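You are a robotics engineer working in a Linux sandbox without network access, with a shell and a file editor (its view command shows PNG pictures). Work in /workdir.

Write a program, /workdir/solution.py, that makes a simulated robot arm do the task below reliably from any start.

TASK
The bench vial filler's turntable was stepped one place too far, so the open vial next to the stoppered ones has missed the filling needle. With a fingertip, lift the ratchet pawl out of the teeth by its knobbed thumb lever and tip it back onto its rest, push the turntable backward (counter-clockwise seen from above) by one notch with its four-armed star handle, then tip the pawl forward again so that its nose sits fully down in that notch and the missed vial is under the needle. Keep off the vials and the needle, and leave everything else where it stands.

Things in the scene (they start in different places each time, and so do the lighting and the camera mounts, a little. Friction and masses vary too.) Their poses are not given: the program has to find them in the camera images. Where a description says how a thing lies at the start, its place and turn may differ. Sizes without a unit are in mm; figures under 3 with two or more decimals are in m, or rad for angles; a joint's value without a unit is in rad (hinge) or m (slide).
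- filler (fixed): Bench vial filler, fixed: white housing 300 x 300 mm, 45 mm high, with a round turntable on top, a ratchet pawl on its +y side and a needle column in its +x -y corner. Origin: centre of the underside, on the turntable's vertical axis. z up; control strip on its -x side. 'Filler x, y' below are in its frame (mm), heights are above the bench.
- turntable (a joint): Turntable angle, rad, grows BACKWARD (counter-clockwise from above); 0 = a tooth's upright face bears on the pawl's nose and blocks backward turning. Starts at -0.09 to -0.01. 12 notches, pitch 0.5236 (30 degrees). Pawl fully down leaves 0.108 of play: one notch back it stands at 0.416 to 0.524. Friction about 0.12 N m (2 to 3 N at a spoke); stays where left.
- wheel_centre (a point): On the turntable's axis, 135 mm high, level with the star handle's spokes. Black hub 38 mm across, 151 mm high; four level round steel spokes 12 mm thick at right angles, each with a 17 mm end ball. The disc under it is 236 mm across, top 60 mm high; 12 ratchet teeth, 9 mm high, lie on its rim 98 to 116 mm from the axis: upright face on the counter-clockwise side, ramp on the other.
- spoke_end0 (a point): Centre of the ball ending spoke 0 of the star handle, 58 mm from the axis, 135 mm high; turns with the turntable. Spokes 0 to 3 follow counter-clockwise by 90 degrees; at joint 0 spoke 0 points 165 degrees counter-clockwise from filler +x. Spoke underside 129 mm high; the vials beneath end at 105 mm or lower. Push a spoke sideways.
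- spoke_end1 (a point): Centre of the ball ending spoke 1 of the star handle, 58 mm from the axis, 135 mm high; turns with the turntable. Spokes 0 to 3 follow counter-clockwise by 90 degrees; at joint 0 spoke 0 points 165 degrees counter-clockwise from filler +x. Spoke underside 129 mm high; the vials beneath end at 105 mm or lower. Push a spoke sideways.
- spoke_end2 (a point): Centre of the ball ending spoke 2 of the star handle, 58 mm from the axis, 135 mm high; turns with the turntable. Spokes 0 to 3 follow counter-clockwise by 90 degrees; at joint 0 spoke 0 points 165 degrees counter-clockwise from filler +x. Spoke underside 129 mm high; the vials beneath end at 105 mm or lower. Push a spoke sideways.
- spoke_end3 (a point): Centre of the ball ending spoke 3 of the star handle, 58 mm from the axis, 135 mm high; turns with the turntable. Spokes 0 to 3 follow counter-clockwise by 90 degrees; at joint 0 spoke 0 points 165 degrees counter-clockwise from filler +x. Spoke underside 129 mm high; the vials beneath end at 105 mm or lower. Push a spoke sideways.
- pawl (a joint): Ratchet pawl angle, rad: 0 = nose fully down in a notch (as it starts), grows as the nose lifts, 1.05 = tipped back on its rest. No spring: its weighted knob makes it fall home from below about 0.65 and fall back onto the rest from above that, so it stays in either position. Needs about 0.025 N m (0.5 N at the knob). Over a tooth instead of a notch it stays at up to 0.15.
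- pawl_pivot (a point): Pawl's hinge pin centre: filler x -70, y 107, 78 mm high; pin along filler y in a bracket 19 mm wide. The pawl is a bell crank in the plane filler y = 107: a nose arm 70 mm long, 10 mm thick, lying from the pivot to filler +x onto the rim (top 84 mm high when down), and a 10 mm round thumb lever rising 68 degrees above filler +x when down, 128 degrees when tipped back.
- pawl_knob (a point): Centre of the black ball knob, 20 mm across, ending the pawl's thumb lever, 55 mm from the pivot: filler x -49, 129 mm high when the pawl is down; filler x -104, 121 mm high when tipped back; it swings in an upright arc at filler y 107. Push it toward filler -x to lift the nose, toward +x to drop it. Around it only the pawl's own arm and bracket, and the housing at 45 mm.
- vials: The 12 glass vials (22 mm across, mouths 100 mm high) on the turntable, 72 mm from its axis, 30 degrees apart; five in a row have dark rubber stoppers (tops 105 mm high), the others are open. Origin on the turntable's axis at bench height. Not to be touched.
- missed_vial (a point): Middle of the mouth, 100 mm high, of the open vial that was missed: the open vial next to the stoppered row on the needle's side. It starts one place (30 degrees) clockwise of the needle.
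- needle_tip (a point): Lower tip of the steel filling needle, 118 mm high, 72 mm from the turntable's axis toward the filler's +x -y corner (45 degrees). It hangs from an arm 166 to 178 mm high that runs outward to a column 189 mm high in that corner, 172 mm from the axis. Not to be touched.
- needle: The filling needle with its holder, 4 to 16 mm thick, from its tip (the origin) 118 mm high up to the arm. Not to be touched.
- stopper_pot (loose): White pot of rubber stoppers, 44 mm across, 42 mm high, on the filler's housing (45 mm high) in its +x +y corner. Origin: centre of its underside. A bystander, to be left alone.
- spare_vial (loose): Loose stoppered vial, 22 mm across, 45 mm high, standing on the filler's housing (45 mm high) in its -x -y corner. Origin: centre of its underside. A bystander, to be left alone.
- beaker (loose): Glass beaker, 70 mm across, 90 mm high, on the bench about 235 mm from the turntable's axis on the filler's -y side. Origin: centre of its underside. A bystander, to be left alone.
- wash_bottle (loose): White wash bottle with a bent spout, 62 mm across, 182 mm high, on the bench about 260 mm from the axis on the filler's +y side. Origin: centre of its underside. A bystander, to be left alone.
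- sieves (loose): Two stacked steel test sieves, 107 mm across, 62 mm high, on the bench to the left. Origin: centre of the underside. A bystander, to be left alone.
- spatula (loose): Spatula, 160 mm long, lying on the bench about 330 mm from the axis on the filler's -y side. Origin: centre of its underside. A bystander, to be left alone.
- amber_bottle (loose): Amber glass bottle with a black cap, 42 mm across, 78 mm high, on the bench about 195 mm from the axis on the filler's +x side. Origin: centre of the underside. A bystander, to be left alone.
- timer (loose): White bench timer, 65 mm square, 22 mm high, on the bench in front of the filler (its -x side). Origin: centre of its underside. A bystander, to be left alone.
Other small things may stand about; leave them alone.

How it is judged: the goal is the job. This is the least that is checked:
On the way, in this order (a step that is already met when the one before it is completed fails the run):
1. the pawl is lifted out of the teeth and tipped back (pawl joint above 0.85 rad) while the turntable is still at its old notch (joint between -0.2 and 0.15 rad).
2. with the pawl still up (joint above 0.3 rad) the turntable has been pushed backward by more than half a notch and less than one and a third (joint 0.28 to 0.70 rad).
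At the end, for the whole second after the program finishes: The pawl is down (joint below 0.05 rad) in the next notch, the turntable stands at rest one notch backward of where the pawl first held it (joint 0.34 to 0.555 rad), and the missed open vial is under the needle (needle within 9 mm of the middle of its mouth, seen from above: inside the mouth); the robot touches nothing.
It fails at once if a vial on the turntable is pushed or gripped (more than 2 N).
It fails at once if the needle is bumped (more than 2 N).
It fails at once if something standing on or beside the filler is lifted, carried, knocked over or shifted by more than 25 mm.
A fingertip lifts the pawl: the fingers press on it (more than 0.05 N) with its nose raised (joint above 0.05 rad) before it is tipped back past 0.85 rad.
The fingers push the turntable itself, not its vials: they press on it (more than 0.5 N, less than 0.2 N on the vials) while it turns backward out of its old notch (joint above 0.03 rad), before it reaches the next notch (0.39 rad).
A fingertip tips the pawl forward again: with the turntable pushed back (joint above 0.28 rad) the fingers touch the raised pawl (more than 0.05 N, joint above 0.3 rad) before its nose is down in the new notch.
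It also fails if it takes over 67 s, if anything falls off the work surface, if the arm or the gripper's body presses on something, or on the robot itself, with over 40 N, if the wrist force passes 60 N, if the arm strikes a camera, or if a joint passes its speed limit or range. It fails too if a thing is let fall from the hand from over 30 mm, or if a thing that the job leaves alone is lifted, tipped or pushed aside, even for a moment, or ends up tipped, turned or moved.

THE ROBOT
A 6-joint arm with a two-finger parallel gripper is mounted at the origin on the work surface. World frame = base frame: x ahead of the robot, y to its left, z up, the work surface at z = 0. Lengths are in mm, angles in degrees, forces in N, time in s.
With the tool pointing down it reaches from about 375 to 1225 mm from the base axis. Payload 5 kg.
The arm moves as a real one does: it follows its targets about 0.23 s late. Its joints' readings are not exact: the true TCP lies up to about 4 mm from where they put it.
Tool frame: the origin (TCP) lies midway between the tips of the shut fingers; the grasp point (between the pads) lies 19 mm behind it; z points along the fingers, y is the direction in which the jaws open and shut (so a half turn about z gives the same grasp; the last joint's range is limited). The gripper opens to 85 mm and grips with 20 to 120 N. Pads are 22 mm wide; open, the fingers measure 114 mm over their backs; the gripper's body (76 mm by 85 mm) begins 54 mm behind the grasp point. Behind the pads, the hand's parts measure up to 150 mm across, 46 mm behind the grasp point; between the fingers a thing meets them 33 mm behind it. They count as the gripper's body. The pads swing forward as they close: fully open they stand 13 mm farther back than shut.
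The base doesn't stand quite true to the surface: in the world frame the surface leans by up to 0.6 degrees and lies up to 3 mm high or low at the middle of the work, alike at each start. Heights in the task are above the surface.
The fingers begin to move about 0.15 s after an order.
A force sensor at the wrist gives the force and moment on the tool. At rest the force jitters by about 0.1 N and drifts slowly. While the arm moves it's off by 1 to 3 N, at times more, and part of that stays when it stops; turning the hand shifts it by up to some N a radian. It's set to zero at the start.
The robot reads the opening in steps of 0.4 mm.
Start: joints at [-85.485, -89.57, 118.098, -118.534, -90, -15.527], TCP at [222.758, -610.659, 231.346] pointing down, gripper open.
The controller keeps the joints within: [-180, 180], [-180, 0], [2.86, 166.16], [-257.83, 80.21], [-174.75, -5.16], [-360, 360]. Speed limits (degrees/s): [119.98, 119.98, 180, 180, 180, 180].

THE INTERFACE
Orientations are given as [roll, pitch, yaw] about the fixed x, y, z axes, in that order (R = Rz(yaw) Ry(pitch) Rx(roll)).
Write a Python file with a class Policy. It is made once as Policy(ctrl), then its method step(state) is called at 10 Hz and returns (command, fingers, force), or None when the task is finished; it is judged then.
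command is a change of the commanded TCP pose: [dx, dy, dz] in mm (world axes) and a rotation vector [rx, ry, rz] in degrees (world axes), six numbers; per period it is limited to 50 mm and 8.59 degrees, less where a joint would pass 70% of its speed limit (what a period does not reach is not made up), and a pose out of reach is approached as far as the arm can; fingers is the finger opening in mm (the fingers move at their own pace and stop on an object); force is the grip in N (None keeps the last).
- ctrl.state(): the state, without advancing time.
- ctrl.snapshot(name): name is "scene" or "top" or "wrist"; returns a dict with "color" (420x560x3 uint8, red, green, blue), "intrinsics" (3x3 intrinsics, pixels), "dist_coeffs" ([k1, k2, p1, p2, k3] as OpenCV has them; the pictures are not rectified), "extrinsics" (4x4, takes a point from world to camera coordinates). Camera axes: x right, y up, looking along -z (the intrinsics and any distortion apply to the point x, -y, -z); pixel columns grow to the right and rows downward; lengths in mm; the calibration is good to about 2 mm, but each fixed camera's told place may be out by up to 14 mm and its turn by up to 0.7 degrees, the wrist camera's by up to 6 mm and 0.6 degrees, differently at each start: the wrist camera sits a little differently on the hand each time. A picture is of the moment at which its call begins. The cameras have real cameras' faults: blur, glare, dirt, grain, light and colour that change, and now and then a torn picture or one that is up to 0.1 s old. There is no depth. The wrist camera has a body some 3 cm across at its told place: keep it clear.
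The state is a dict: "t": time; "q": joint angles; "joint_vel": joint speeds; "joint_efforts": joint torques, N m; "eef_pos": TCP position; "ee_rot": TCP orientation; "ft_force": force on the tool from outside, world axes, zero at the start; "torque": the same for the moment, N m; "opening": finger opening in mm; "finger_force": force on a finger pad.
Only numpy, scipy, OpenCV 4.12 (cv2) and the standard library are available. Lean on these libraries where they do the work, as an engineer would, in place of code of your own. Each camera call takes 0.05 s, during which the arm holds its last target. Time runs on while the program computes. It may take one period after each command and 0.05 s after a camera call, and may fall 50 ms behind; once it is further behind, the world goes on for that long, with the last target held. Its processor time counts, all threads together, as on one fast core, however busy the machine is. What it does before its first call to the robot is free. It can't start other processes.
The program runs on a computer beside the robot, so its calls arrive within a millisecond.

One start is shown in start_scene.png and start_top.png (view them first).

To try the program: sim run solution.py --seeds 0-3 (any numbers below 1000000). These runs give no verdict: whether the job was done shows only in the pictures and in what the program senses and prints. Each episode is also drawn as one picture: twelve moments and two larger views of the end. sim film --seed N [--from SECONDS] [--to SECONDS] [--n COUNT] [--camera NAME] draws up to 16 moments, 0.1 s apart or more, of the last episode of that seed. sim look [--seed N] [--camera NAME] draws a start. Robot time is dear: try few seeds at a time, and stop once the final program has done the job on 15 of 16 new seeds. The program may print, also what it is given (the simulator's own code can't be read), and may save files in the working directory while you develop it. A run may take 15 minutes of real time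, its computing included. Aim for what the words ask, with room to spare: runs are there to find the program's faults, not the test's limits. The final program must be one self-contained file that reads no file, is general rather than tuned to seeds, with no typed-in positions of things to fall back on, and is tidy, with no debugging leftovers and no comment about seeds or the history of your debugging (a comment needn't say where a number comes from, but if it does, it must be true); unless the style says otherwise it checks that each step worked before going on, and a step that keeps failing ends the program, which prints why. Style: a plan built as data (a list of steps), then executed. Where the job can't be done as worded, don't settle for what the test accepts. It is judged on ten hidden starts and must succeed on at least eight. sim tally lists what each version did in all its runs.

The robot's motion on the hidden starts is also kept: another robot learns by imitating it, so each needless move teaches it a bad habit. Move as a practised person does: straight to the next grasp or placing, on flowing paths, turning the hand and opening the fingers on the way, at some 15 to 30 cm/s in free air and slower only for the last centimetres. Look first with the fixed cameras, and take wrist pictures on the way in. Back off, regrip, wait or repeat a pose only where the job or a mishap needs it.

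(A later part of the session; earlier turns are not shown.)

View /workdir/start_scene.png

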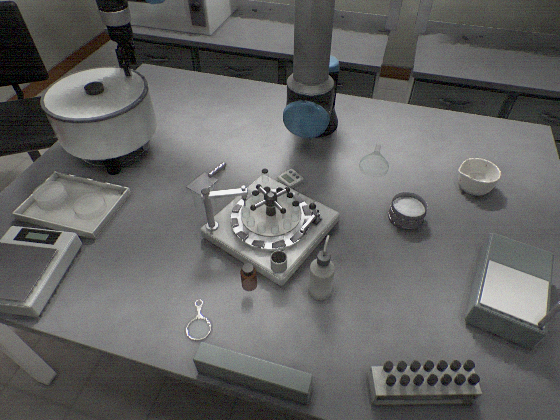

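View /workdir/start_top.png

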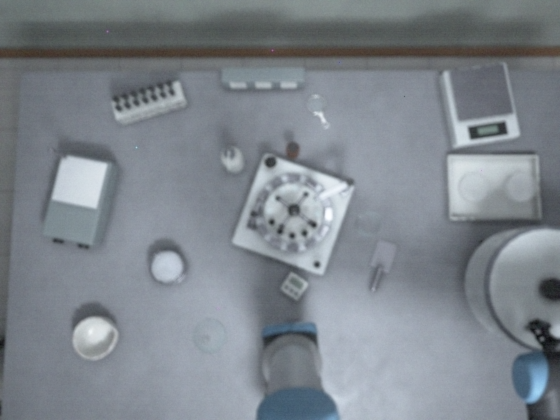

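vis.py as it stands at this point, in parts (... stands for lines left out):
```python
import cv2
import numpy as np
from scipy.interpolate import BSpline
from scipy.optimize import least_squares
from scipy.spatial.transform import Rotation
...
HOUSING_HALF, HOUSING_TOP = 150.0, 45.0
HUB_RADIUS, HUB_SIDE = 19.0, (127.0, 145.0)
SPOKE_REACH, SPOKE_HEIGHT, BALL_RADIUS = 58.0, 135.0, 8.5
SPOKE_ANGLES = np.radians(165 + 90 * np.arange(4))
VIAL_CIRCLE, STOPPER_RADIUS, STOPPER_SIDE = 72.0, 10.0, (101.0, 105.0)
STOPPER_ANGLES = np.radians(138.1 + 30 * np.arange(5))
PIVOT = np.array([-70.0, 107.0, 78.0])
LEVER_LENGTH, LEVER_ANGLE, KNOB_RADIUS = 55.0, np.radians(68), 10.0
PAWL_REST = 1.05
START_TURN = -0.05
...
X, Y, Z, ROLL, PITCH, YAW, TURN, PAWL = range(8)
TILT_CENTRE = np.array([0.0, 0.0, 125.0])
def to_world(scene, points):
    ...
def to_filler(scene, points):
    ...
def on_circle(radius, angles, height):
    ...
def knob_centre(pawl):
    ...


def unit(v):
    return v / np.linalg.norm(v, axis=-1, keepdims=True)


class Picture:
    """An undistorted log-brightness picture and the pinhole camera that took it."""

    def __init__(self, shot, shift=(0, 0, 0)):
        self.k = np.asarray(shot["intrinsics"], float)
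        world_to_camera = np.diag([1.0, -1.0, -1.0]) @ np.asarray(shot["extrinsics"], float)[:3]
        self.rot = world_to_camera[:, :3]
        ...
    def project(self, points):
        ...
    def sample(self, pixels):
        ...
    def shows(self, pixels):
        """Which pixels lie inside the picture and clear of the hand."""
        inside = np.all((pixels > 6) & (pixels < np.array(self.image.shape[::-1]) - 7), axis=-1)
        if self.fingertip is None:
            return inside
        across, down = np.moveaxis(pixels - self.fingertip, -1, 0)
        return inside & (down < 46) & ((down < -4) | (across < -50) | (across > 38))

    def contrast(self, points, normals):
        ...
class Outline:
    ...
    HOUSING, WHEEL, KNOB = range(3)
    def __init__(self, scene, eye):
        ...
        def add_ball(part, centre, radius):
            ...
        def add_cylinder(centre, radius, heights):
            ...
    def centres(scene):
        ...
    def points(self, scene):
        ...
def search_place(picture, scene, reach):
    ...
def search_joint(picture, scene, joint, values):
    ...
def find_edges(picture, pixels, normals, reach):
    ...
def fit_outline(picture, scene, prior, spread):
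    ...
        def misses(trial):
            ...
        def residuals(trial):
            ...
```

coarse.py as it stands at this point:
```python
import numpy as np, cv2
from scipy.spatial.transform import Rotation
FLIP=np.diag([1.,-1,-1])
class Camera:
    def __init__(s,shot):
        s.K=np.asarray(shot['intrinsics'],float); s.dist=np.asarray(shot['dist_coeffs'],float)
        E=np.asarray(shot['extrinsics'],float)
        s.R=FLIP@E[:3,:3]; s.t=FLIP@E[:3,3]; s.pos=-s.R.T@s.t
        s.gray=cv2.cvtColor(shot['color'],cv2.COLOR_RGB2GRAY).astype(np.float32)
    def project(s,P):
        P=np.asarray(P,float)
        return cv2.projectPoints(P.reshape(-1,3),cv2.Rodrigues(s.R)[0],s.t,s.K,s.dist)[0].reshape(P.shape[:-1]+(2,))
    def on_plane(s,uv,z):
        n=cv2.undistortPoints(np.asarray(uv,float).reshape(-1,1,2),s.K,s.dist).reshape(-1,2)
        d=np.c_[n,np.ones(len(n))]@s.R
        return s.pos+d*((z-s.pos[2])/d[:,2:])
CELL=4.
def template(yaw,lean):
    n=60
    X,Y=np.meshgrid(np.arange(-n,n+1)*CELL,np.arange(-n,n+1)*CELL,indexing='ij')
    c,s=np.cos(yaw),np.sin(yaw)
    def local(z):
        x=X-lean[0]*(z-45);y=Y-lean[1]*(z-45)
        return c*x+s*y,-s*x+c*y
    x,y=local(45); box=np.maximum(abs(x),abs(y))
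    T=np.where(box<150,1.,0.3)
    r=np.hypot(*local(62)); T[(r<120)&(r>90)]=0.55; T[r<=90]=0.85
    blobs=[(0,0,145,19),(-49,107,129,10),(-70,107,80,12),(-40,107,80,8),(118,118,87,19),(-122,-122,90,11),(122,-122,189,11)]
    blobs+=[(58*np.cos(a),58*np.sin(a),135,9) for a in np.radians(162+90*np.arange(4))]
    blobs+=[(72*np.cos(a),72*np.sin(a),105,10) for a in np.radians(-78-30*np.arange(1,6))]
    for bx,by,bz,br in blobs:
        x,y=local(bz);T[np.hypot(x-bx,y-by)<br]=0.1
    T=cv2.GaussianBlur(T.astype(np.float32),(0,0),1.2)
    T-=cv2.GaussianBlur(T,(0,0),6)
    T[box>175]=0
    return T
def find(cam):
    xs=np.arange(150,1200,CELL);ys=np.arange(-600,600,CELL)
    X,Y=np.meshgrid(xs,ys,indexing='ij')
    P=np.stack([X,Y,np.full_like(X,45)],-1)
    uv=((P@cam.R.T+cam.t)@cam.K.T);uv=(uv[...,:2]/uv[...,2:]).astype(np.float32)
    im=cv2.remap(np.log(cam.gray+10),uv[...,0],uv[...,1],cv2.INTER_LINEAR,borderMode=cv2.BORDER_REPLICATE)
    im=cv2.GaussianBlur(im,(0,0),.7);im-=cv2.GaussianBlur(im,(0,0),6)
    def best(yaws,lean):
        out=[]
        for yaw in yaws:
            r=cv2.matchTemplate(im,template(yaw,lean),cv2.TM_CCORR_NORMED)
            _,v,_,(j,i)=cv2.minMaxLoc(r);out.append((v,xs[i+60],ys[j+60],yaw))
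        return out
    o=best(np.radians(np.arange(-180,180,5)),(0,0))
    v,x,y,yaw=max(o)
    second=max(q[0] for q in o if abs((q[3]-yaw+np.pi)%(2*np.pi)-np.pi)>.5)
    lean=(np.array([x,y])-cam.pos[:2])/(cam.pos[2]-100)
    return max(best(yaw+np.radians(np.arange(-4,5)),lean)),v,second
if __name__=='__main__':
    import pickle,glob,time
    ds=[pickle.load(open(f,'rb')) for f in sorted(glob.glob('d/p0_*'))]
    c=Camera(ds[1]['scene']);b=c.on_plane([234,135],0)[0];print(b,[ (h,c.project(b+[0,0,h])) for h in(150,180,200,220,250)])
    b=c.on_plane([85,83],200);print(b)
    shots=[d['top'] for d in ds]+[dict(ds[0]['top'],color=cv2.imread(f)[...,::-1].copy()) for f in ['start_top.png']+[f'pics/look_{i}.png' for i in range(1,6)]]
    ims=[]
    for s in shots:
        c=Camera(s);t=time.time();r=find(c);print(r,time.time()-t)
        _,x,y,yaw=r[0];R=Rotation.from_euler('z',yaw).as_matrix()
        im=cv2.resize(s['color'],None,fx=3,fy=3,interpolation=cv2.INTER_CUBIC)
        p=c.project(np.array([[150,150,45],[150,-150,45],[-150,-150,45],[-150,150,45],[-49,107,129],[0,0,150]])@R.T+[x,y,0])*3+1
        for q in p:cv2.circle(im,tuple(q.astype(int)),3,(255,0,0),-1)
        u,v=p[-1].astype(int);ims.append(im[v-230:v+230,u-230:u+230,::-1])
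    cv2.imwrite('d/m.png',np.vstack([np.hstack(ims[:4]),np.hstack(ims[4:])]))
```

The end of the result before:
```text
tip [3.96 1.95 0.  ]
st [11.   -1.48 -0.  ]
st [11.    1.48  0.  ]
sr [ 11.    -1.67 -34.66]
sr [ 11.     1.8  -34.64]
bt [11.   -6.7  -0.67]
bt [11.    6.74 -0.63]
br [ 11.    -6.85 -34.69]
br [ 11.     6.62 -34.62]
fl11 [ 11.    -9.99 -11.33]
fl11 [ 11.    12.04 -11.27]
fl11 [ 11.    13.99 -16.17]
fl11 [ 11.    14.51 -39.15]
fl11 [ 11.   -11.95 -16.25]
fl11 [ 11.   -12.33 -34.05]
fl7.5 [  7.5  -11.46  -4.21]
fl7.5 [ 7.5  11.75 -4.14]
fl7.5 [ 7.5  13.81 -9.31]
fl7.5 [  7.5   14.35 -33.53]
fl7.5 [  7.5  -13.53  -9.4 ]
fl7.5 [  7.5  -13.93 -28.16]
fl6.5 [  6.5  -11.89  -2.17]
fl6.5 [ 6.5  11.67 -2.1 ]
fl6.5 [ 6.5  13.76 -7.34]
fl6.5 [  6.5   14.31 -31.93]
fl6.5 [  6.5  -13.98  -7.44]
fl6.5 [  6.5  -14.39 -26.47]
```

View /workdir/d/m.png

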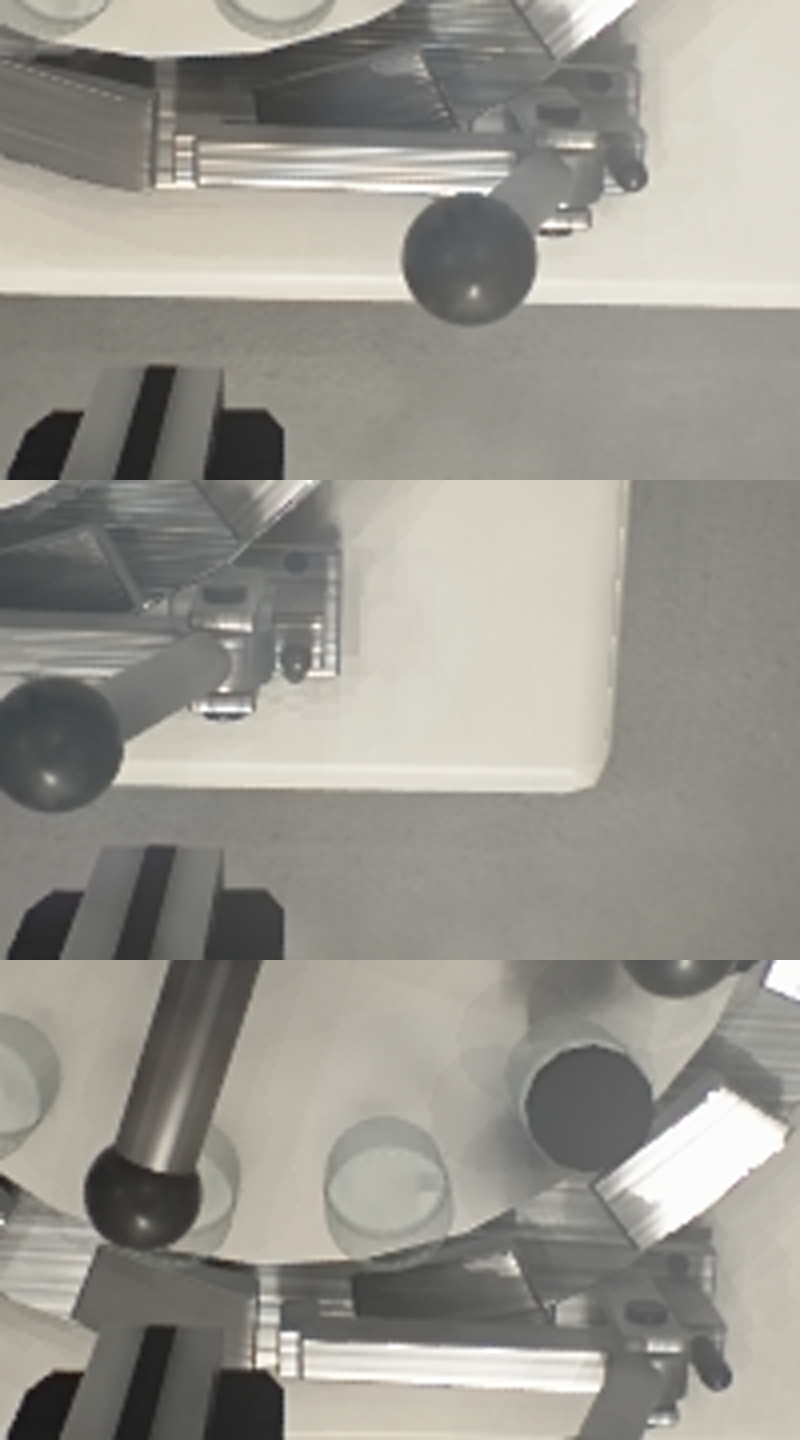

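```bash
cd /workdir; cat > solution.py <<'E'
"""Step the vial filler's turntable back by one notch with the shut fingers.

The top camera places the filler roughly. On the way in, the wrist camera is registered to the
fingertips, and an outline model of the filler is fitted to its pictures; the same fit measures
the pawl and the turntable. The hand keeps one orientation for all three pushes, with its jaws
along filler x and its camera over the turntable. Units are mm, rad, s and N.
"""
from dataclasses import dataclass
from typing import Callable

import cv2
import numpy as np
from scipy.interpolate import BSpline
from scipy.optimize import least_squares
from scipy.spatial.transform import Rotation

cv2.setNumThreads(1)

# The filler, in its own frame.
SPOKE_REACH, SPOKE_HEIGHT, BALL_RADIUS = 58.0, 135.0, 8.5
SPOKE_ANGLES = np.radians(165 + 90 * np.arange(4))
VIAL_CIRCLE = 72.0
STOPPER_ANGLES = np.radians(138.1 + 30 * np.arange(5))
PIVOT = np.array([-70.0, 107.0, 78.0])
LEVER_LENGTH, LEVER_ANGLE = 55.0, np.radians(68)
PAWL_REST = 1.05
START_TURN = -0.05
GOAL_TURN = 0.475  # about the middle of the pawl's play in the next notch

# Sizes of the outlines as they show in wrist pictures.
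BALL_OUTLINE, KNOB_OUTLINE = 8.0, 9.6
STOPPER_OUTLINE, STOPPER_HEIGHTS = 9.9, (101.0, 105.0)
HUB_OUTLINE, HUB_HEIGHTS = 18.25, (124.0, 145.0)
HOUSING_OUTLINE, HOUSING_HEIGHT = 148.7, 39.5

# The robot.
PERIOD, PICTURE_TIME = 0.1, 0.05
PAD_HALF_WIDTH = 11.0
GRIP = 20.0
ACCELERATION = 450.0
FORCE_LIMIT = 15.0
ATTEMPTS = 3

# A scene is a vector: the filler's place and orientation in the world, then its two joints.
X, Y, Z, ROLL, PITCH, YAW, TURN, PAWL = range(8)
TILT_CENTRE = np.array([0.0, 0.0, 125.0])


# ---------------------------------------------------------------- geometry

def orientation(scene):
    return Rotation.from_euler("xyz", scene[ROLL:YAW + 1]).as_matrix()


def to_world(scene, points):
    return (points - TILT_CENTRE) @ orientation(scene).T + TILT_CENTRE + scene[:3]


def to_filler(scene, points):
    return (points - TILT_CENTRE - scene[:3]) @ orientation(scene) + TILT_CENTRE


def on_circle(radius, angles, height):
    return np.stack([radius * np.cos(angles), radius * np.sin(angles), np.full_like(angles, height)], -1)


def spoke_ends(turn):
    return on_circle(SPOKE_REACH, SPOKE_ANGLES + turn, SPOKE_HEIGHT)


def stoppers(turn, height):
    return on_circle(VIAL_CIRCLE, STOPPER_ANGLES + turn, height)


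def knob_centre(pawl):
    return PIVOT + LEVER_LENGTH * np.array([np.cos(LEVER_ANGLE + pawl), 0, np.sin(LEVER_ANGLE + pawl)])


def unit(vectors):
    return vectors / np.linalg.norm(vectors, axis=-1, keepdims=True)


def level_shifts(reach, step):
    """A square grid of shifts in x and y, shaped to broadcast over a list of points."""
    steps = np.arange(-reach, reach + step / 2, step)
    return np.stack(np.meshgrid(steps, steps, [0.0]), -1).reshape(-1, 1, 3)


# ---------------------------------------------------------------- vision

class Picture:
    """An undistorted log-brightness picture and the pinhole camera that took it."""

    def __init__(self, shot):
        self.intrinsics = np.asarray(shot["intrinsics"], float)
        extrinsics = np.diag([1.0, -1.0, -1.0]) @ np.asarray(shot["extrinsics"], float)[:3]
        self.rotation = extrinsics[:, :3]
        self.eye = -self.rotation.T @ extrinsics[:, 3]
        grey = cv2.cvtColor(shot["color"], cv2.COLOR_RGB2GRAY)
        grey = cv2.undistort(grey, self.intrinsics, np.asarray(shot["dist_coeffs"], float))
        self.image = np.log(cv2.GaussianBlur(grey.astype(np.float32), (0, 0), 0.8) + 40)
        self.fingertip = None

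    def project(self, points):
        rays = (points - self.eye) @ (self.intrinsics @ self.rotation).T
        return rays[..., :2] / rays[..., 2:]

    def sample(self, pixels):
        return cv2.remap(self.image, pixels.astype(np.float32), None, cv2.INTER_LINEAR,
                         borderMode=cv2.BORDER_REPLICATE)

    def shows(self, pixels):
        """Which pixels lie inside the picture and clear of the hand."""
        u, v = pixels[..., 0], pixels[..., 1]
        height, width = self.image.shape
        inside = (u > 6) & (u < width - 7) & (v > 6) & (v < height - 7)
        if self.fingertip is None:
            return inside
        across, down = u - self.fingertip[0], v - self.fingertip[1]
        return inside & (down < 46) & ((down < -4) | (across < -50) | (across > 38))

    def contrast(self, points, normals):
        """For each row of edge points, how clearly the picture goes from dark to light along the normals."""
        dark, light = self.project(points - normals), self.project(points + normals)
        step = np.tanh((self.sample(light) - self.sample(dark)) / 0.3)
        return np.mean(step * self.shows(light), axis=-1)

    def edges_near(self, pixels, normals, reach):
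        """The best dark-to-light edge along each pixel's normal, and whether it is distinct."""
        steps = np.arange(-reach - 1, reach + 1.1, 0.5)
        profile = self.sample(pixels[:, None] + steps[:, None] * normals[:, None])
        slope = np.gradient(profile, 0.5, axis=1)
        best = 1 + np.argmax((slope * np.exp(-0.5 * (steps / reach) ** 2))[:, 1:-1], axis=1)
        before, peak, after = (slope[np.arange(len(best)), best + i] for i in (-1, 0, 1))
        refinement = np.clip((after - before) / np.maximum(2 * peak - before - after, 1e-6), -2, 2) / 4
        return pixels + (steps[best] + refinement)[:, None] * normals, peak > 0.025


class OverheadFinder:
    """Finds the filler, its control strip roughly toward the robot, in a plan view of the bench."""

    CELL, HALF = 5.0, 48
    PLANE = 70.0

    def __init__(self):
        self.yaws = np.radians(np.arange(-60, 61, 3))
        self.templates = [self.template(yaw) for yaw in self.yaws]

    def template(self, yaw):
        steps = np.arange(-self.HALF, self.HALF + 1) * self.CELL
        grid = np.stack(np.meshgrid(steps, steps, indexing="ij"), -1)
        local = grid @ Rotation.from_euler("z", yaw).as_matrix()[:2, :2]
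        square, radius = np.abs(local).max(-1), np.linalg.norm(local, axis=-1)
        shade = np.select([radius < 90, radius < 120, square < 150], [0.85, 0.55, 1.0], 0.3)
        dark_spots = [((0, 0), 19), (knob_centre(0), 10), (PIVOT, 12),  # hub and pawl
                      ((118, 118), 19), ((-122, -122), 11), ((122, -122), 11)]  # pot, spare vial, column
        dark_spots += [(spot, 9.5) for spot in (*spoke_ends(START_TURN), *stoppers(START_TURN, 0))]
        for centre, size in dark_spots:
            shade[np.linalg.norm(local - centre[:2], axis=-1) < size] = 0.1
        return np.where(square < 175, self.band_pass(shade.astype(np.float32), 1.0), 0)

    @staticmethod
    def band_pass(image, blur):
        return cv2.GaussianBlur(image, (0, 0), blur) - cv2.GaussianBlur(image, (0, 0), 5)

    def find(self, picture):
        """The best-matching scene and its correlation."""
        xs, ys = np.arange(150, 1200, self.CELL), np.arange(-600, 600, self.CELL)
        bench = np.stack(np.meshgrid(xs, ys, [self.PLANE], indexing="ij"), -1)[:, :, 0]
        plan = self.band_pass(picture.sample(picture.project(bench)), 0.5)
        scores = np.array([cv2.matchTemplate(plan, t, cv2.TM_CCORR_NORMED) for t in self.templates])
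        k, i, j = np.unravel_index(np.argmax(scores), scores.shape)
        return np.array([xs[i + self.HALF], ys[j + self.HALF], 0, 0, 0, self.yaws[k], START_TURN, 0]), scores.max()


def fingertip_edges():
    """Edge points on the shut fingers' camera side (tool frame) and normals toward the light side."""
    edges = []
    for side in (-1, 1):
        edges += [((11, 1.5 * side, z), (0, side, 0)) for z in np.linspace(-32, -3, 8)]  # dark seam
        edges += [((11, 6.7 * side, z), (0, -side, 0)) for z in np.linspace(-32, -17, 4)]  # pads' backs
        edges += [((11, y * side, -34.7), (1, 0, 0)) for y in (2.8, 3.6, 4.4, 5.2)]  # pads' roots
        edges += [((11, y * side, 0), (1, 0, 0)) for y in (0.2, 0.6)]  # end of the seam
        edges += [((6.5, y * side, -2.1), (1, 0, 0)) for y in (9.0, 10.0, 11.0)]  # ends of the backs
    return np.array(edges, float).transpose(1, 0, 2)


def camera_offset(picture, tcp, tool):
    """Where the wrist camera sits relative to its told place (tool frame), and the match's contrast."""
    points, normals = fingertip_edges()
    shifts = level_shifts(14, 0.4)
    scores = picture.contrast(tcp + (points - shifts) @ tool.T, 0.7 * normals @ tool.T)
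    return shifts[np.argmax(scores), 0], scores.max()


class Outline:
    """Edge points of the filler as seen from one place; the normals point to the light side."""

    HOUSING, WHEEL, KNOB = range(3)
    POINTS = 24

    def __init__(self, scene, eye):
        eye = to_filler(scene, eye)
        around = on_circle(1, np.linspace(0, 2 * np.pi, self.POINTS, endpoint=False), 0)

        def ball(centre, radius):
            ray = unit(centre - eye)
            side = unit(np.cross(ray, [0, 1, 0]))
            normals = around[:, :1] * side + around[:, 1:2] * np.cross(ray, side)
            return radius * normals, normals

        def cylinder(centre, radius, heights):
            rim = radius * around
            rim[:, 2] = np.where(around @ (centre - eye) > 0, heights[1], heights[0])
            return rim, around

        def housing_side(outward):
            along = np.linspace(-130, 130, self.POINTS)[:, None] * np.cross([0, 0, 1], outward)
            return HOUSING_OUTLINE * outward + along + [0, 0, HOUSING_HEIGHT], np.tile(-outward, (self.POINTS, 1))

        centres = self.centres(scene)
        shapes = [ball(centre, BALL_OUTLINE) for centre in centres[:4]]
        shapes += [cylinder(centre, STOPPER_OUTLINE, STOPPER_HEIGHTS) for centre in centres[4:9]]
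        shapes += [cylinder(centres[9], HUB_OUTLINE, HUB_HEIGHTS), ball(centres[10], KNOB_OUTLINE)]
        shapes += [housing_side(outward) for outward in on_circle(1, np.arange(4) * np.pi / 2, 0)]
        self.part = np.repeat([self.WHEEL] * 10 + [self.KNOB] + [self.HOUSING] * 4, self.POINTS)
        self.offsets = np.vstack([offsets for offsets, _ in shapes])
        self.normals = np.vstack([normals for _, normals in shapes]) @ orientation(scene).T

    @staticmethod
    def centres(scene):
        """One anchor per shape: spoke ends, stoppers, hub, knob and the housing's sides."""
        return np.vstack([spoke_ends(scene[TURN]), stoppers(scene[TURN], 0), np.zeros(3),
                          knob_centre(scene[PAWL]), np.zeros((4, 3))])

    def points(self, scene):
        return to_world(scene, np.repeat(self.centres(scene), self.POINTS, axis=0) + self.offsets)


def search_place(picture, scene, reach):
    """The scene, slid over the bench to where the wheel and the knob match best."""
    outline = Outline(scene, picture.eye)
    keep = np.flatnonzero(outline.part != Outline.HOUSING)[::2]
    shifts = level_shifts(reach, 2.5)
    scores = picture.contrast(outline.points(scene)[keep] + shifts, 3.0 * outline.normals[keep])
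    return np.r_[scene[:3] + shifts[np.argmax(scores), 0], scene[3:]]


def search_joint(picture, scene, joint):
    """The scene with one joint set to the angle that matches best."""
    part, angles = {TURN: (Outline.WHEEL, np.arange(-0.2, 0.8, 0.025)),
                    PAWL: (Outline.KNOB, np.linspace(0, PAWL_REST, 36))}[joint]
    outline = Outline(scene, picture.eye)
    keep = outline.part == part
    trials = np.tile(scene, (len(angles), 1))
    trials[:, joint] = angles
    points = np.array([outline.points(trial)[keep] for trial in trials])
    return trials[np.argmax(picture.contrast(points, 2.0 * outline.normals[keep]))]


def fit_outline(picture, scene, spread):
    """Refine the scene on the picture's edges, staying within about `spread` of it.

    Also returns, for each part, how many edge points matched and how many were in view.
    """
    prior = scene
    for reach in (7, 4, 2.5):
        outline = Outline(scene, picture.eye)
        points = outline.points(scene)
        pixels = picture.project(points)
        normals = unit(picture.project(points + outline.normals) - pixels)
        edges, distinct = picture.edges_near(pixels, normals, reach)
        in_view = picture.shows(pixels)
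        use = in_view & distinct

        def misses(trial):
            return np.sum((picture.project(outline.points(trial)) - edges) * normals, axis=1)

        def residuals(trial):
            miss = misses(trial)[use] / (reach / 4)
            cauchy = np.sign(miss) * np.sqrt(np.log1p(miss ** 2))
            return np.r_[cauchy, (trial - prior) / spread]

        scene = least_squares(residuals, scene, x_scale=[1, 1, 1, .01, .01, .01, .01, .02], max_nfev=6).x
    matched = use & (np.abs(misses(scene)) < 1.2)
    return scene, *(np.bincount(outline.part[which], minlength=3) for which in (matched, in_view))


class Tracker:
    """What the wrist camera has found out so far."""

    FIXES = 3
    LOCATING_SPREAD = np.array([20, 20, 8, .012, .012, .06, .1, .002])
    JOINTS_SPREAD = np.array([3, 3, 1.5, .002, .002, .001, .1, .2])

    def __init__(self, ctrl, scene):
        self.ctrl = ctrl
        self.scene = scene
        self.offsets = []  # measurements of the camera's place on the hand
        self.fixes = []  # measurements of the scene before anything is touched
        self.turn = self.pawl = np.nan  # the joints in the latest picture; NaN if it did not show them
        self.tcp = None  # where the hand was for the latest picture

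    @property
    def registered(self):
        return len(self.offsets) >= self.FIXES

    @property
    def located(self):
        recent = np.array(self.fixes[-self.FIXES:])
        if len(recent) < self.FIXES:
            return False
        return np.sum(np.linalg.norm(recent[:, :3] - self.scene[:3], axis=1) < 2.5) >= 2

    def shoot(self):
        state = self.ctrl.state()
        self.tcp = np.array(state["eef_pos"], float)
        tool = Rotation.from_euler("xyz", state["ee_rot"], degrees=True).as_matrix()
        return Picture(self.ctrl.snapshot("wrist")), tool

    def registered_picture(self):
        picture, tool = self.shoot()
        picture.eye = picture.eye + tool @ np.median(self.offsets, axis=0)
        picture.fingertip = picture.project(self.tcp + PAD_HALF_WIDTH * tool[:, 0])
        return picture

    def register(self):
        picture, tool = self.shoot()
        offset, contrast = camera_offset(picture, self.tcp, tool)
        if contrast > 0.4:
            self.offsets.append(offset)

    @staticmethod
    def wheel_seen(matched, in_view):
        return matched[Outline.WHEEL] >= max(45, 0.45 * in_view[Outline.WHEEL])

    def locate(self):
        picture = self.registered_picture()
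        guess = search_place(picture, self.scene, 10 if self.located else 45)
        scene, matched, in_view = fit_outline(picture, guess, self.LOCATING_SPREAD)
        if self.wheel_seen(matched, in_view) and matched[Outline.HOUSING] + matched[Outline.KNOB] >= 20:
            self.fixes.append(scene)
            self.scene = np.r_[np.median(self.fixes[-self.FIXES:], axis=0)[:3], np.median(self.fixes, axis=0)[3:]]

    def measure_joints(self):
        picture = self.registered_picture()
        guess = search_joint(picture, search_joint(picture, self.scene, TURN), PAWL)
        scene, matched, in_view = fit_outline(picture, guess, self.JOINTS_SPREAD)
        self.turn = scene[TURN] if self.wheel_seen(matched, in_view) else np.nan
        self.pawl = scene[PAWL] if matched[Outline.KNOB] >= max(8, 0.6 * in_view[Outline.KNOB]) else np.nan
        if not np.isnan(self.turn):
            self.scene[TURN] = self.turn


# ---------------------------------------------------------------- motion

class Blocked(Exception):
    """The hand met more force than any of the pushes needs."""


def timed_path(waypoints, start_speed):
    """Round off a polyline of (x, y, z, speed) and time it; returns times, points and the end speed."""
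    degree = min(2, len(waypoints) - 1)
    knots = np.r_[np.zeros(degree), np.linspace(0, 1, len(waypoints) - degree + 1), np.ones(degree)]
    curve = BSpline(knots, np.array(waypoints, float), degree)(np.linspace(0, 1, 400))
    points, speeds = curve[:, :3], curve[:, 3]
    lengths = np.linalg.norm(np.diff(points, axis=0), axis=1)
    # A last speed of zero means braking to a stop rather than creeping up on the end.
    if waypoints[-1][3] == 0:
        speeds = np.maximum(speeds, np.minimum.accumulate(np.full(len(speeds), min(w[3] for w in waypoints[:-1]))))
        speeds[-1] = 0
    speeds[0] = start_speed
    run = 2 * ACCELERATION * np.r_[0, np.cumsum(lengths)]
    squared = np.minimum.accumulate(speeds ** 2 - run) + run
    squared = np.minimum.accumulate((squared + run)[::-1])[::-1] - run
    speeds = np.sqrt(np.maximum(squared, 0))
    times = np.r_[0, np.cumsum(2 * lengths / np.maximum(speeds[1:] + speeds[:-1], 1e-6))]
    return times, points, speeds[-1]
E
```

```bash
cd /workdir; sed -i '/^# -* motion/,$d' solution.py; cat >> solution.py <<'E'
# ---------------------------------------------------------------- plan

# Waypoints are (x, y, z, speed) of the fingertips in the filler's frame; corners are rounded off.
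PAWL_Y = PIVOT[1]
PUSH_HEIGHT = 122.0  # below the centres of the spokes and the upright knob, well above the vials
SAFE_HEIGHT = 200.0  # above everything on and beside the filler
TRAVEL_HEIGHT = 300.0  # above everything on the bench
LIFT_X, SPOKE_X, DROP_X = -12.0, -57.0, -146.0
LOOKOUT = (-30.0, 65.0, 240.0, 160.0)
SPOKE_STANDOFF = 12.0
SPOKE_SPEED = 40.0


@dataclass(frozen=True)
class Step:
    name: str
    action: str  # the Policy method that moves the hand
    check: Callable  # true of the Tracker once the step has worked
    failure: str
    way_in: tuple = ()  # from the end of the step before to where the push begins
    stroke: tuple = ()


PLAN = (
    Step("find the filler", "approach",
         check=lambda seen: seen.located,
         failure="the wrist camera could not make out the fingertips and the filler"),
    Step("tip the pawl back", "push_knob",
         way_in=((LIFT_X, PAWL_Y, 150, 130), (LIFT_X, PAWL_Y, PUSH_HEIGHT, 70)),
         stroke=((-30, PAWL_Y, PUSH_HEIGHT, 55), (-73, PAWL_Y, PUSH_HEIGHT, 55)),
         check=lambda seen: seen.pawl > 0.9,
         failure="the pawl was not seen on its rest"),
    Step("turn the table back one notch", "push_spoke",
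         way_in=((-73, 80, PUSH_HEIGHT, 130), (SPOKE_X, 64, PUSH_HEIGHT, 90), (SPOKE_X, 48, PUSH_HEIGHT, SPOKE_SPEED)),
         check=lambda seen: 0.44 < seen.turn < 0.505,
         failure="the turntable was not seen with its next notch under the pawl"),
    Step("tip the pawl forward and withdraw", "push_knob",
         way_in=((-60, 32, PUSH_HEIGHT, 130), (DROP_X, 62, PUSH_HEIGHT, 190), (DROP_X, PAWL_Y, 113, 80)),
         stroke=((-132, PAWL_Y, 113, 55), (-88, PAWL_Y, 117, 55), (-86, PAWL_Y, 135, 130), (-70, 90, SAFE_HEIGHT, 180)),
         check=lambda seen: seen.pawl < 0.05 and 0.41 < seen.turn < 0.53,
         failure="the pawl was not seen fully down in the next notch"),
)


# ---------------------------------------------------------------- execution

class Blocked(Exception):
    """The hand met more force than any of the pushes needs."""


def timed_path(waypoints, start_speed, stop):
    """Round off a polyline of waypoints and time it; returns the times, points and speeds along it."""
    degree = min(2, len(waypoints) - 1)
    knots = np.r_[np.zeros(degree), np.linspace(0, 1, len(waypoints) - degree + 1), np.ones(degree)]
    curve = BSpline(knots, np.array(waypoints, float), degree)(np.linspace(0, 1, 400))
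    points, limits = curve[:, :3], curve[:, 3]
    limits[0] = start_speed
    if stop:
        limits[-1] = 0
    lengths = np.linalg.norm(np.diff(points, axis=0), axis=1)
    gain = 2 * ACCELERATION * np.r_[0, np.cumsum(lengths)]
    speeding_up = np.minimum.accumulate(limits ** 2 - gain) + gain
    braking = np.minimum.accumulate((limits ** 2 + gain)[::-1])[::-1] - gain
    speeds = np.sqrt(np.maximum(np.minimum(speeding_up, braking), 0))
    times = np.r_[0, np.cumsum(2 * lengths / np.maximum(speeds[1:] + speeds[:-1], 1e-6))]
    return times, points, speeds


class Policy:
    """Runs PLAN. The motion methods are generators that yield one command per period."""

    def __init__(self, ctrl):
        self.ctrl = ctrl
        self.finder = OverheadFinder()
        self.state = None
        self.seen = None
        self.frame = None  # the scene the hand moves in; it follows the tracker's smoothly
        self.target, self.yaw = None, 0.0  # the commanded pose in the world
        self.point, self.speed = None, 0.0  # the commanded fingertip in the filler's frame
        self.twist = 0.0  # how far the hand still has to turn to line up with the filler
        self.free_force = None  # the force reading before a step; None switches the guard off
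        self.commands = self.run()

    def step(self, state):
        self.state = state
        return next(self.commands, None)

    def run(self):
        if not self.look_from_above():
            print("Stopped: the top camera does not show the filler.")
            return
        for step in PLAN:
            if not (yield from self.carry_out(step)):
                print(f"Stopped: could not {step.name} in {ATTEMPTS} attempts; {step.failure}.")
                return
        print(f"Done: turntable at {self.seen.turn:.3f} rad, pawl at {self.seen.pawl:.3f} rad.")

    def carry_out(self, step):
        """Do a step and check it; after a failure, look again from above and repeat it."""
        for attempt in range(ATTEMPTS):
            self.free_force = np.array(self.state["ft_force"])
            try:
                yield from getattr(self, step.action)(step, from_above=attempt > 0)
                if (yield from self.confirm(step)):
                    return True
            except Blocked:
                print(f"The hand was blocked while trying to {step.name}.")
            self.free_force = None
            yield from self.rise_to_lookout()
            if (yield from self.confirm(step)):
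                return True
        return False

    def look_from_above(self):
        for _ in range(ATTEMPTS):
            scene, match = self.finder.find(Picture(self.ctrl.snapshot("top")))
            if match > 0.4:
                self.seen, self.frame = Tracker(self.ctrl, scene), scene.copy()
                self.target = np.array(self.state["eef_pos"], float)
                self.yaw = np.radians(self.state["ee_rot"][2])
                self.point = to_filler(scene, self.target)
                self.twist = self.yaw - (scene[YAW] - np.pi / 2)
                return True
        return False

    # ---- actions

    def approach(self, step, from_above):
        """Fly to above the knob, registering the wrist camera and locating the filler on the way."""
        if from_above:
            return
        start, goal = self.point[:2], np.array([LIFT_X, PAWL_Y])
        heading = unit(goal - start)
        waypoints = [(*(start + 60 * heading), TRAVEL_HEIGHT, 300), (*(start + 200 * heading), TRAVEL_HEIGHT, 300),
                     (*(goal - 260 * heading), TRAVEL_HEIGHT, 300), (*(goal - 130 * heading), TRAVEL_HEIGHT, 190),
                     (*goal, 265, 130), (*goal, SAFE_HEIGHT - 10, 130)]

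        def look():
            distance = np.linalg.norm(to_filler(self.frame, self.state["eef_pos"])[:2] - goal)
            wanted = distance < 170 if self.seen.registered else self.state["opening"] < 1
            return wanted and self.look()

        yield from self.follow(waypoints, look, stop=False)

    def push_knob(self, step, from_above):
        way_in = self.way_down(*step.way_in[-1][:3]) if from_above else step.way_in
        self.seen.turn = self.seen.pawl = np.nan
        yield from self.follow([*way_in, *step.stroke])

    def push_spoke(self, step, from_above):
        """Push the ball of spoke 0 along filler y, steering the end of the push by the wrist camera."""
        def ball_y(turn):
            return spoke_ends(turn)[0, 1]

        side = np.sign(GOAL_TURN - self.seen.scene[TURN])
        touching = side * (BALL_RADIUS + PAD_HALF_WIDTH)
        start_y = ball_y(self.seen.scene[TURN]) + touching + side * SPOKE_STANDOFF
        expected_end = ball_y(GOAL_TURN) + touching
        yield from self.follow(self.way_down(SPOKE_X, start_y, PUSH_HEIGHT) if from_above else step.way_in,
                               stop=from_above)
        ends = [expected_end + side * 4] * 3
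        for _ in range(40):
            self.look()
            finger_y = to_filler(self.frame, self.seen.tcp)[1]
            if not np.isnan(self.seen.turn):
                ends.append(finger_y + ball_y(GOAL_TURN) - ball_y(self.seen.turn))
            end = expected_end - side * min(side * (expected_end - np.median(ends[-3:])), 8)
            if side * (finger_y - end) < 1.0:
                break
            advance = np.clip(0.8 * side * (self.point[1] - end), 0, SPOKE_SPEED * (PERIOD + PICTURE_TIME))
            yield self.command([SPOKE_X, self.point[1] - side * advance, PUSH_HEIGHT])
        self.speed = 0.0

    def rise_to_lookout(self):
        x, y, z = self.point
        rise = [(x, y, SAFE_HEIGHT - 20, 120), (x, y, SAFE_HEIGHT + 10, 160)] if z < SAFE_HEIGHT - 25 else []
        self.speed = 0.0
        self.seen.turn = self.seen.pawl = np.nan
        yield from self.follow([*rise, LOOKOUT])

    @staticmethod
    def way_down(x, y, z):
        return (x, y, SAFE_HEIGHT + 10, 160), (x, y, z + 30, 100), (x, y, z, 60)

    def confirm(self, step):
        """Hold still and look until the step's check holds; false if it does not within a moment."""
        for _ in range(8):
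            if step.check(self.seen):
                return True
            self.look()
            if step.check(self.seen):
                return True
            self.speed = 0.0
            yield self.command(self.point)
        return False

    def look(self):
        """Take one wrist picture and learn from it whatever is needed next."""
        if not self.seen.registered:
            self.seen.register()
        elif self.locating:
            self.seen.locate()
        else:
            self.seen.measure_joints()
        return True

    # ---- motion

    def follow(self, waypoints, look=lambda: False, stop=True):
        """Move through the waypoints; without `stop` the next path takes over at speed."""
        times, points, speeds = timed_path([(*self.point, waypoints[0][3]), *waypoints], self.speed, stop)
        twist, elapsed = self.twist, 0.0
        while elapsed < times[-1] - (0 if stop else PERIOD):
            elapsed += PERIOD + PICTURE_TIME * look()
            self.speed = np.interp(elapsed, times, speeds)
            self.twist = twist * (1 + np.cos(np.pi * min(elapsed / (0.7 * times[-1]), 1))) / 2
            yield self.command([np.interp(elapsed, times, axis) for axis in points.T])

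    def command(self, point):
        """The command that sends the fingertips to a point in the filler's frame."""
        if self.free_force is not None and np.linalg.norm(self.state["ft_force"] - self.free_force) > FORCE_LIMIT:
            raise Blocked
        self.frame += 0.4 * (self.seen.scene - self.frame)
        self.point = np.array(point, float)
        target, yaw = to_world(self.frame, self.point), self.frame[YAW] - np.pi / 2 + self.twist
        change = np.r_[target - self.target, 0, 0, np.degrees(yaw - self.yaw)]
        self.target, self.yaw = target, yaw
        return change, 0.0, GRIP
E
python3 - <<'E'
s=open('/workdir/solution.py').read()
s=s.replace("        self.free_force = None  # the force","        self.locating = True  # nothing has been touched yet\n        self.free_force = None  # the force")
s=s.replace("""{step.failure}.")
                return
""","""{step.failure}.")
                return
            self.locating = False
""")
open('/workdir/solution.py','w').write(s)
E
cat > t4.py <<'E'
from solution import *
import pickle,glob,time
np.set_printoptions(precision=3,suppress=True,linewidth=200)
ds=[pickle.load(open(f,'rb')) for f in sorted(glob.glob('d/p0_*'))]
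shots=[d['top'] for d in ds]+[dict(ds[0]['top'],color=cv2.imread(f)[...,::-1].copy()) for f in ['start_top.png']+[f'pics/look_{i}.png' for i in range(1,6)]]
F=OverheadFinder()
for s in shots:
    t=time.process_time();print(F.find(Picture(s)),round(time.process_time()-t,3))
class C:
    def state(s):return s.st
    def snapshot(s,n):return s.sh
for i,f in enumerate(sorted(glob.glob('d/p1_*'))):
    pose,log,shots=pickle.load(open(f,'rb'))
    c=C();T=Tracker(c,np.array([pose[0],pose[1],0,0,0,pose[2],-.05,0]))
    for k,(tag,c.st,c.sh) in enumerate(shots[1:]):
        t=time.process_time()
        p,tool=T.shoot();o=camera_offset(p,T.tcp,tool);t1=time.process_time()
        if k<3:T.register()
        elif 4<k<12:T.locate()
        elif k>=12:T.measure_joints()
        print(tool.T@(p.eye-T.tcp),o[0][:2],round(o[1],2),T.scene,T.located,len(T.fixes),round(T.turn,3),round(T.pawl,3),round(t1-t,3),round(time.process_time()-t1,3))
E
OPENBLAS_NUM_THREADS=1 python3 t4.py
```

```text
(array([595.   , -25.   ,   0.   ,   0.   ,   0.   ,  -0.471,  -0.05 ,   0.   ]), np.float32(0.5801039)) 0.106
(array([630.   , 105.   ,   0.   ,   0.   ,   0.   ,   0.367,  -0.05 ,   0.   ]), np.float32(0.6688046)) 0.032
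(array([590.   , -15.   ,   0.   ,   0.   ,   0.   ,  -0.367,  -0.05 ,   0.   ]), np.float32(0.66451246)) 0.032
(array([605.   ,   5.   ,   0.   ,   0.   ,   0.   ,  -0.314,  -0.05 ,   0.   ]), np.float32(0.62840754)) 0.033
(array([615.   , -45.   ,   0.   ,   0.   ,   0.   ,   0.157,  -0.05 ,   0.   ]), np.float32(0.6038323)) 0.033
(array([660.   , -55.   ,   0.   ,   0.   ,   0.   ,  -0.471,  -0.05 ,   0.   ]), np.float32(0.5478023)) 0.035
(array([670.   ,  15.   ,   0.   ,   0.   ,   0.   ,  -0.314,  -0.05 ,   0.   ]), np.float32(0.61141866)) 0.034
(array([645.   , -80.   ,   0.   ,   0.   ,   0.   ,  -0.157,  -0.05 ,   0.   ]), np.float32(0.5728107)) 0.034
[  68.68    19.28  -143.084] [ 7.2 -1.6] 0.93 [610.     12.      0.      0.      0.     -0.297  -0.05    0.   ] False 0 nan nan 0.178 0.04
[  68.691   19.275 -143.111] [ 7.2 -1.6] 0.9 [610.     12.      0.      0.      0.     -0.297  -0.05    0.   ] False 0 nan nan 0.039 0.032
[  68.69    19.274 -143.089] [ 7.2 -1.6] 0.88 [610.     12.      0.      0.      0.     -0.297  -0.05    0.   ] False 0 nan nan 0.032 0.034
[  68.684   19.279 -143.092] [ 6.8 -1.6] 0.64 [610.     12.      0.      0.      0.     -0.297  -0.05    0.   ] False 0 nan nan 0.033 0.0
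[  68.689   19.28  -143.094] [ 6.8 -1.6] 0.42 [610.     12.      0.      0.      0.     -0.297  -0.05    0.   ] False 0 nan nan 0.031 0.0
[  68.691   19.278 -143.093] [ 6.8 -1.6] 0.68 [598.295   8.408   1.632   0.006   0.008  -0.313  -0.041  -0.   ] False 1 nan nan 0.033 0.07
[  68.691   19.277 -143.104] [ 6.8 -1.6] 0.8 [598.011   8.535   1.78    0.006   0.008  -0.313  -0.042   0.   ] False 2 nan nan 0.034 0.072
[  68.686   19.282 -143.084] [ 7.2 -1.6] 0.86 [597.727   8.662   1.632   0.007   0.008  -0.313  -0.042   0.   ] True 3 nan nan 0.032 0.068
[  68.69    19.284 -143.092] [ 6.8 -2. ] 0.86 [597.229   9.017   1.37    0.007   0.009  -0.313  -0.042   0.   ] True 4 nan nan 0.032 0.048
[  68.683   19.282 -143.092] [ 7.2 -1.6] 0.84 [596.753   9.19    1.072   0.008   0.009  -0.313  -0.042   0.001] True 5 nan nan 0.033 0.045
[  68.695   19.279 -143.09 ] [ 7.2 -1.6] 0.89 [596.736   9.19    0.936   0.008   0.009  -0.313  -0.042   0.001] True 6 nan nan 0.033 0.048
[  68.691   19.277 -143.091] [ 7.2 -1.6] 0.88 [596.333   9.19    0.936   0.008   0.009  -0.313  -0.042   0.001] True 7 nan nan 0.033 0.048
[  68.69    19.276 -143.084] [ 7.2 -1.6] 0.87 [596.333   9.19    0.936   0.008   0.009  -0.313  -0.04    0.001] True 7 -0.04 0.003 0.032 0.055
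[  68.687   19.272 -143.09 ] [ 7.2 -1.6] 0.91 [596.333   9.19    0.936   0.008   0.009  -0.313  -0.04    0.001] True 7 -0.04 0.003 0.033 0.056
[  68.684   19.278 -143.095] [ 6.8 -2. ] 0.91 [596.333   9.19    0.936   0.008   0.009  -0.313  -0.04    0.001] True 7 -0.04 0.004 0.032 0.057
[  68.688   19.274 -143.091] [ 6.8 -2. ] 0.91 [596.333   9.19    0.936   0.008   0.009  -0.313  -0.041   0.001] True 7 -0.041 -0.001 0.032 0.054
[  68.687   19.279 -143.097] [ 7.2 -1.6] 0.87 [596.333   9.19    0.936   0.008   0.009  -0.313  -0.043   0.001] True 7 -0.043 -0.013 0.032 0.054
[  68.687   19.281 -143.089] [ 7.2 -1.6] 0.83 [596.333   9.19    0.936   0.008   0.009  -0.313  -0.043   0.001] True 7 -0.043 -0.003 0.033 0.054
[  68.687   19.284 -143.09 ] [ 7.2 -1.6] 0.91 [596.333   9.19    0.936   0.008   0.009  -0.313  -0.04    0.001] True 7 -0.04 0.009 0.032 0.056
[  68.684   19.282 -143.098] [ 6.8 -2. ] 0.86 [596.333   9.19    0.936   0.008   0.009  -0.313  -0.039   0.001] True 7 -0.039 0.019 0.033 0.054
[  68.689   19.288 -143.094] [ 6.8 -2. ] 0.88 [596.333   9.19    0.936   0.008   0.009  -0.313  -0.042   0.001] True 7 -0.042 0.002 0.033 0.055
[  68.683   19.278 -143.096] [ 7.2 -1.6] 0.88 [596.333   9.19    0.936   0.008   0.009  -0.313  -0.042   0.001] True 7 -0.042 -0.003 0.034 0.055
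[  68.681   19.28  -143.089] [ 7.2 -1.6] 0.79 [596.333   9.19    0.936   0.008   0.009  -0.313  -0.044   0.001] True 7 -0.044 nan 0.033 0.055
[  68.685   19.271 -143.097] [ 6.8 -2. ] 0.79 [596.333   9.19    0.936   0.008   0.009  -0.313  -0.042   0.001] True 7 -0.042 nan 0.034 0.058
[  68.681   19.259 -143.084] [ 7.2 -2.4] 0.97 [594.    -24.      0.      0.      0.     -0.454  -0.05    0.   ] False 0 nan nan 0.1 0.045
[  68.676   19.269 -143.1  ] [ 7.2 -2.4] 0.96 [594.    -24.      0.      0.      0.     -0.454  -0.05    0.   ] False 0 nan nan 0.031 0.031
[  68.689   19.268 -143.113] [ 7.6 -2.4] 0.95 [594.    -24.      0.      0.      0.     -0.454  -0.05    0.   ] False 0 nan nan 0.031 0.03
[  68.675   19.264 -143.099] [ 7.6 -2.4] 0.85 [594.    -24.      0.      0.      0.     -0.454  -0.05    0.   ] False 0 nan nan 0.03 0.0
[  68.684   19.269 -143.101] [ 7.2 -2.8] 0.81 [594.    -24.      0.      0.      0.     -0.454  -0.05    0.   ] False 0 nan nan 0.031 0.0
[  68.683   19.263 -143.101] [ 7.6 -2.4] 0.94 [592.237 -26.897   4.675   0.006  -0.003  -0.461  -0.025   0.   ] False 1 nan nan 0.031 0.068
[  68.684   19.257 -143.104] [ 7.6 -2.4] 0.95 [592.035 -26.789   4.75    0.007  -0.002  -0.461  -0.024   0.   ] False 2 nan nan 0.03 0.066
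[  68.683   19.259 -143.1  ] [ 7.6 -2.4] 0.95 [591.834 -26.681   4.675   0.007  -0.002  -0.461  -0.025   0.001] True 3 nan nan 0.029 0.066
[  68.677   19.264 -143.094] [ 7.6 -2.4] 0.95 [591.403 -26.355   4.301   0.008  -0.002  -0.461  -0.025   0.001] True 4 nan nan 0.029 0.047
[  68.675   19.262 -143.093] [ 7.6 -2.4] 0.95 [590.938 -26.251   3.893   0.009  -0.002  -0.461  -0.025   0.001] True 5 nan nan 0.031 0.047
[  68.678   19.265 -143.093] [ 7.6 -2.4] 0.94 [590.931 -26.207   3.855   0.009  -0.002  -0.461  -0.025   0.001] True 6 nan nan 0.031 0.047
[  68.684   19.27  -143.095] [ 7.6 -2.4] 0.95 [590.384 -26.207   3.855   0.009  -0.002  -0.461  -0.025   0.001] True 7 nan nan 0.031 0.047
[  68.679   19.27  -143.095] [ 7.6 -2.4] 0.95 [590.384 -26.207   3.855   0.009  -0.002  -0.461  -0.025   0.001] True 7 -0.025 0.001 0.03 0.055
[  68.684   19.26  -143.118] [ 7.6 -2.4] 0.96 [590.384 -26.207   3.855   0.009  -0.002  -0.461  -0.024   0.001] True 7 -0.024 0.005 0.03 0.054
[  68.681   19.266 -143.104] [ 7.6 -2.4] 0.96 [590.384 -26.207   3.855   0.009  -0.002  -0.461  -0.024   0.001] True 7 -0.024 0.004 0.03 0.052
[  68.681   19.268 -143.105] [ 7.6 -2.4] 0.96 [590.384 -26.207   3.855   0.009  -0.002  -0.461  -0.024   0.001] True 7 -0.024 -0.001 0.031 0.054
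[  68.681   19.268 -143.096] [ 7.6 -2.4] 0.95 [590.384 -26.207   3.855   0.009  -0.002  -0.461  -0.026   0.001] True 7 -0.026 -0.01 0.03 0.054
[  68.68    19.27  -143.099] [ 7.6 -2.4] 0.95 [590.384 -26.207   3.855   0.009  -0.002  -0.461  -0.026   0.001] True 7 -0.026 -0.0 0.031 0.054
[  68.679   19.264 -143.109] [ 7.6 -2.4] 0.94 [590.384 -26.207   3.855   0.009  -0.002  -0.461  -0.024   0.001] True 7 -0.024 0.008 0.032 0.053
[  68.676   19.263 -143.099] [ 7.6 -2.4] 0.94 [590.384 -26.207   3.855   0.009  -0.002  -0.461  -0.024   0.001] True 7 -0.024 0.011 0.032 0.055
[  68.68    19.261 -143.113] [ 7.6 -2.4] 0.93 [590.384 -26.207   3.855   0.009  -0.002  -0.461  -0.024   0.001] True 7 -0.024 0.003 0.031 0.054
[  68.676   19.272 -143.098] [ 7.6 -2.4] 0.91 [590.384 -26.207   3.855   0.009  -0.002  -0.461  -0.024   0.001] True 7 -0.024 nan 0.033 0.055
[  68.688   19.266 -143.103] [ 7.6 -2.4] 0.96 [590.384 -26.207   3.855   0.009  -0.002  -0.461  -0.027   0.001] True 7 -0.027 nan 0.031 0.056
[  68.672   19.263 -143.109] [ 7.6 -2.4] 0.93 [590.384 -26.207   3.855   0.009  -0.002  -0.461  -0.025   0.001] True 7 -0.025 nan 0.031 0.054
[  68.673   19.272 -143.083] [6.  3.6] 0.97 [634.    104.      0.      0.      0.      0.367  -0.05    0.   ] False 0 nan nan 0.1 0.034
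[  68.685   19.275 -143.108] [6. 4.] 0.96 [634.    104.      0.      0.      0.      0.367  -0.05    0.   ] False 0 nan nan 0.039 0.064
[  68.675   19.266 -143.1  ] [6.  3.6] 0.92 [634.    104.      0.      0.      0.      0.367  -0.05    0.   ] False 0 nan nan 0.054 0.045
[  68.685   19.27  -143.092] [6.  3.6] 0.86 [634.    104.      0.      0.      0.      0.367  -0.05    0.   ] False 0 nan nan 0.053 0.0
[  68.678   19.271 -143.096] [6.4 3.6] 0.84 [634.    104.      0.      0.      0.      0.367  -0.05    0.   ] False 0 nan nan 0.033 0.0
[  68.674   19.261 -143.106] [6.  3.6] 0.83 [648.747  82.903   4.008   0.011  -0.004   0.363  -0.065  -0.   ] False 1 nan nan 0.031 0.068
[  68.671   19.268 -143.089] [6.4 3.6] 0.9 [648.546  82.988   3.911   0.011  -0.004   0.362  -0.065   0.   ] False 2 nan nan 0.032 0.067
[  68.688   19.268 -143.104] [6.  3.6] 0.88 [648.346  83.074   3.814   0.011  -0.003   0.362  -0.066   0.   ] True 3 nan nan 0.032 0.069
[  68.673   19.271 -143.089] [6.  3.6] 0.91 [647.84   83.074   3.527   0.011  -0.003   0.362  -0.065   0.   ] True 4 nan nan 0.031 0.047
[  68.679   19.269 -143.091] [6.  3.6] 0.92 [647.677  82.905   3.161   0.011  -0.003   0.362  -0.066   0.   ] True 5 nan nan 0.032 0.047
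[  68.681   19.272 -143.088] [6.  3.6] 0.93 [647.56   82.857   3.153   0.012  -0.003   0.362  -0.066   0.   ] True 6 nan nan 0.033 0.048
[  68.687   19.272 -143.095] [6.4 4. ] 0.94 [647.141  82.857   3.153   0.013  -0.003   0.362  -0.066   0.   ] True 7 nan nan 0.033 0.048
[  68.671   19.267 -143.09 ] [6.4 4. ] 0.93 [647.141  82.857   3.153   0.013  -0.003   0.362  -0.063   0.   ] True 7 -0.063 0.003 0.033 0.055
[  68.674   19.264 -143.099] [6.  3.6] 0.94 [647.141  82.857   3.153   0.013  -0.003   0.362  -0.063   0.   ] True 7 -0.063 0.003 0.032 0.055
[  68.68    19.261 -143.101] [6.  3.6] 0.95 [647.141  82.857   3.153   0.013  -0.003   0.362  -0.063   0.   ] True 7 -0.063 0.003 0.033 0.054
[  68.669   19.268 -143.105] [6.  3.6] 0.94 [647.141  82.857   3.153   0.013  -0.003   0.362  -0.064   0.   ] True 7 -0.064 -0.001 0.032 0.053
[  68.679   19.263 -143.107] [6.  3.6] 0.91 [647.141  82.857   3.153   0.013  -0.003   0.362  -0.066   0.   ] True 7 -0.066 -0.012 0.033 0.053
[  68.681   19.27  -143.087] [6.  3.6] 0.92 [647.141  82.857   3.153   0.013  -0.003   0.362  -0.067   0.   ] True 7 -0.067 -0.005 0.033 0.053
[  68.673   19.262 -143.098] [6.  3.6] 0.91 [647.141  82.857   3.153   0.013  -0.003   0.362  -0.066   0.   ] True 7 -0.066 0.004 0.031 0.054
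[  68.672   19.265 -143.096] [6.  3.6] 0.9 [647.141  82.857   3.153   0.013  -0.003   0.362  -0.062   0.   ] True 7 -0.062 0.016 0.033 0.054
[  68.675   19.269 -143.093] [6.  3.6] 0.93 [647.141  82.857   3.153   0.013  -0.003   0.362  -0.066   0.   ] True 7 -0.066 0.002 0.032 0.056
[  68.678   19.266 -143.095] [6.  3.6] 0.93 [647.141  82.857   3.153   0.013  -0.003   0.362  -0.066   0.   ] True 7 -0.066 -0.001 0.032 0.056
[  68.677   19.265 -143.097] [6.  3.6] 0.85 [647.141  82.857   3.153   0.013  -0.003   0.362  -0.067   0.   ] True 7 -0.067 nan 0.032 0.055
[  68.676   19.266 -143.101] [6.  3.6] 0.88 [647.141  82.857   3.153   0.013  -0.003   0.362  -0.065   0.   ] True 7 -0.065 nan 0.033 0.055
```

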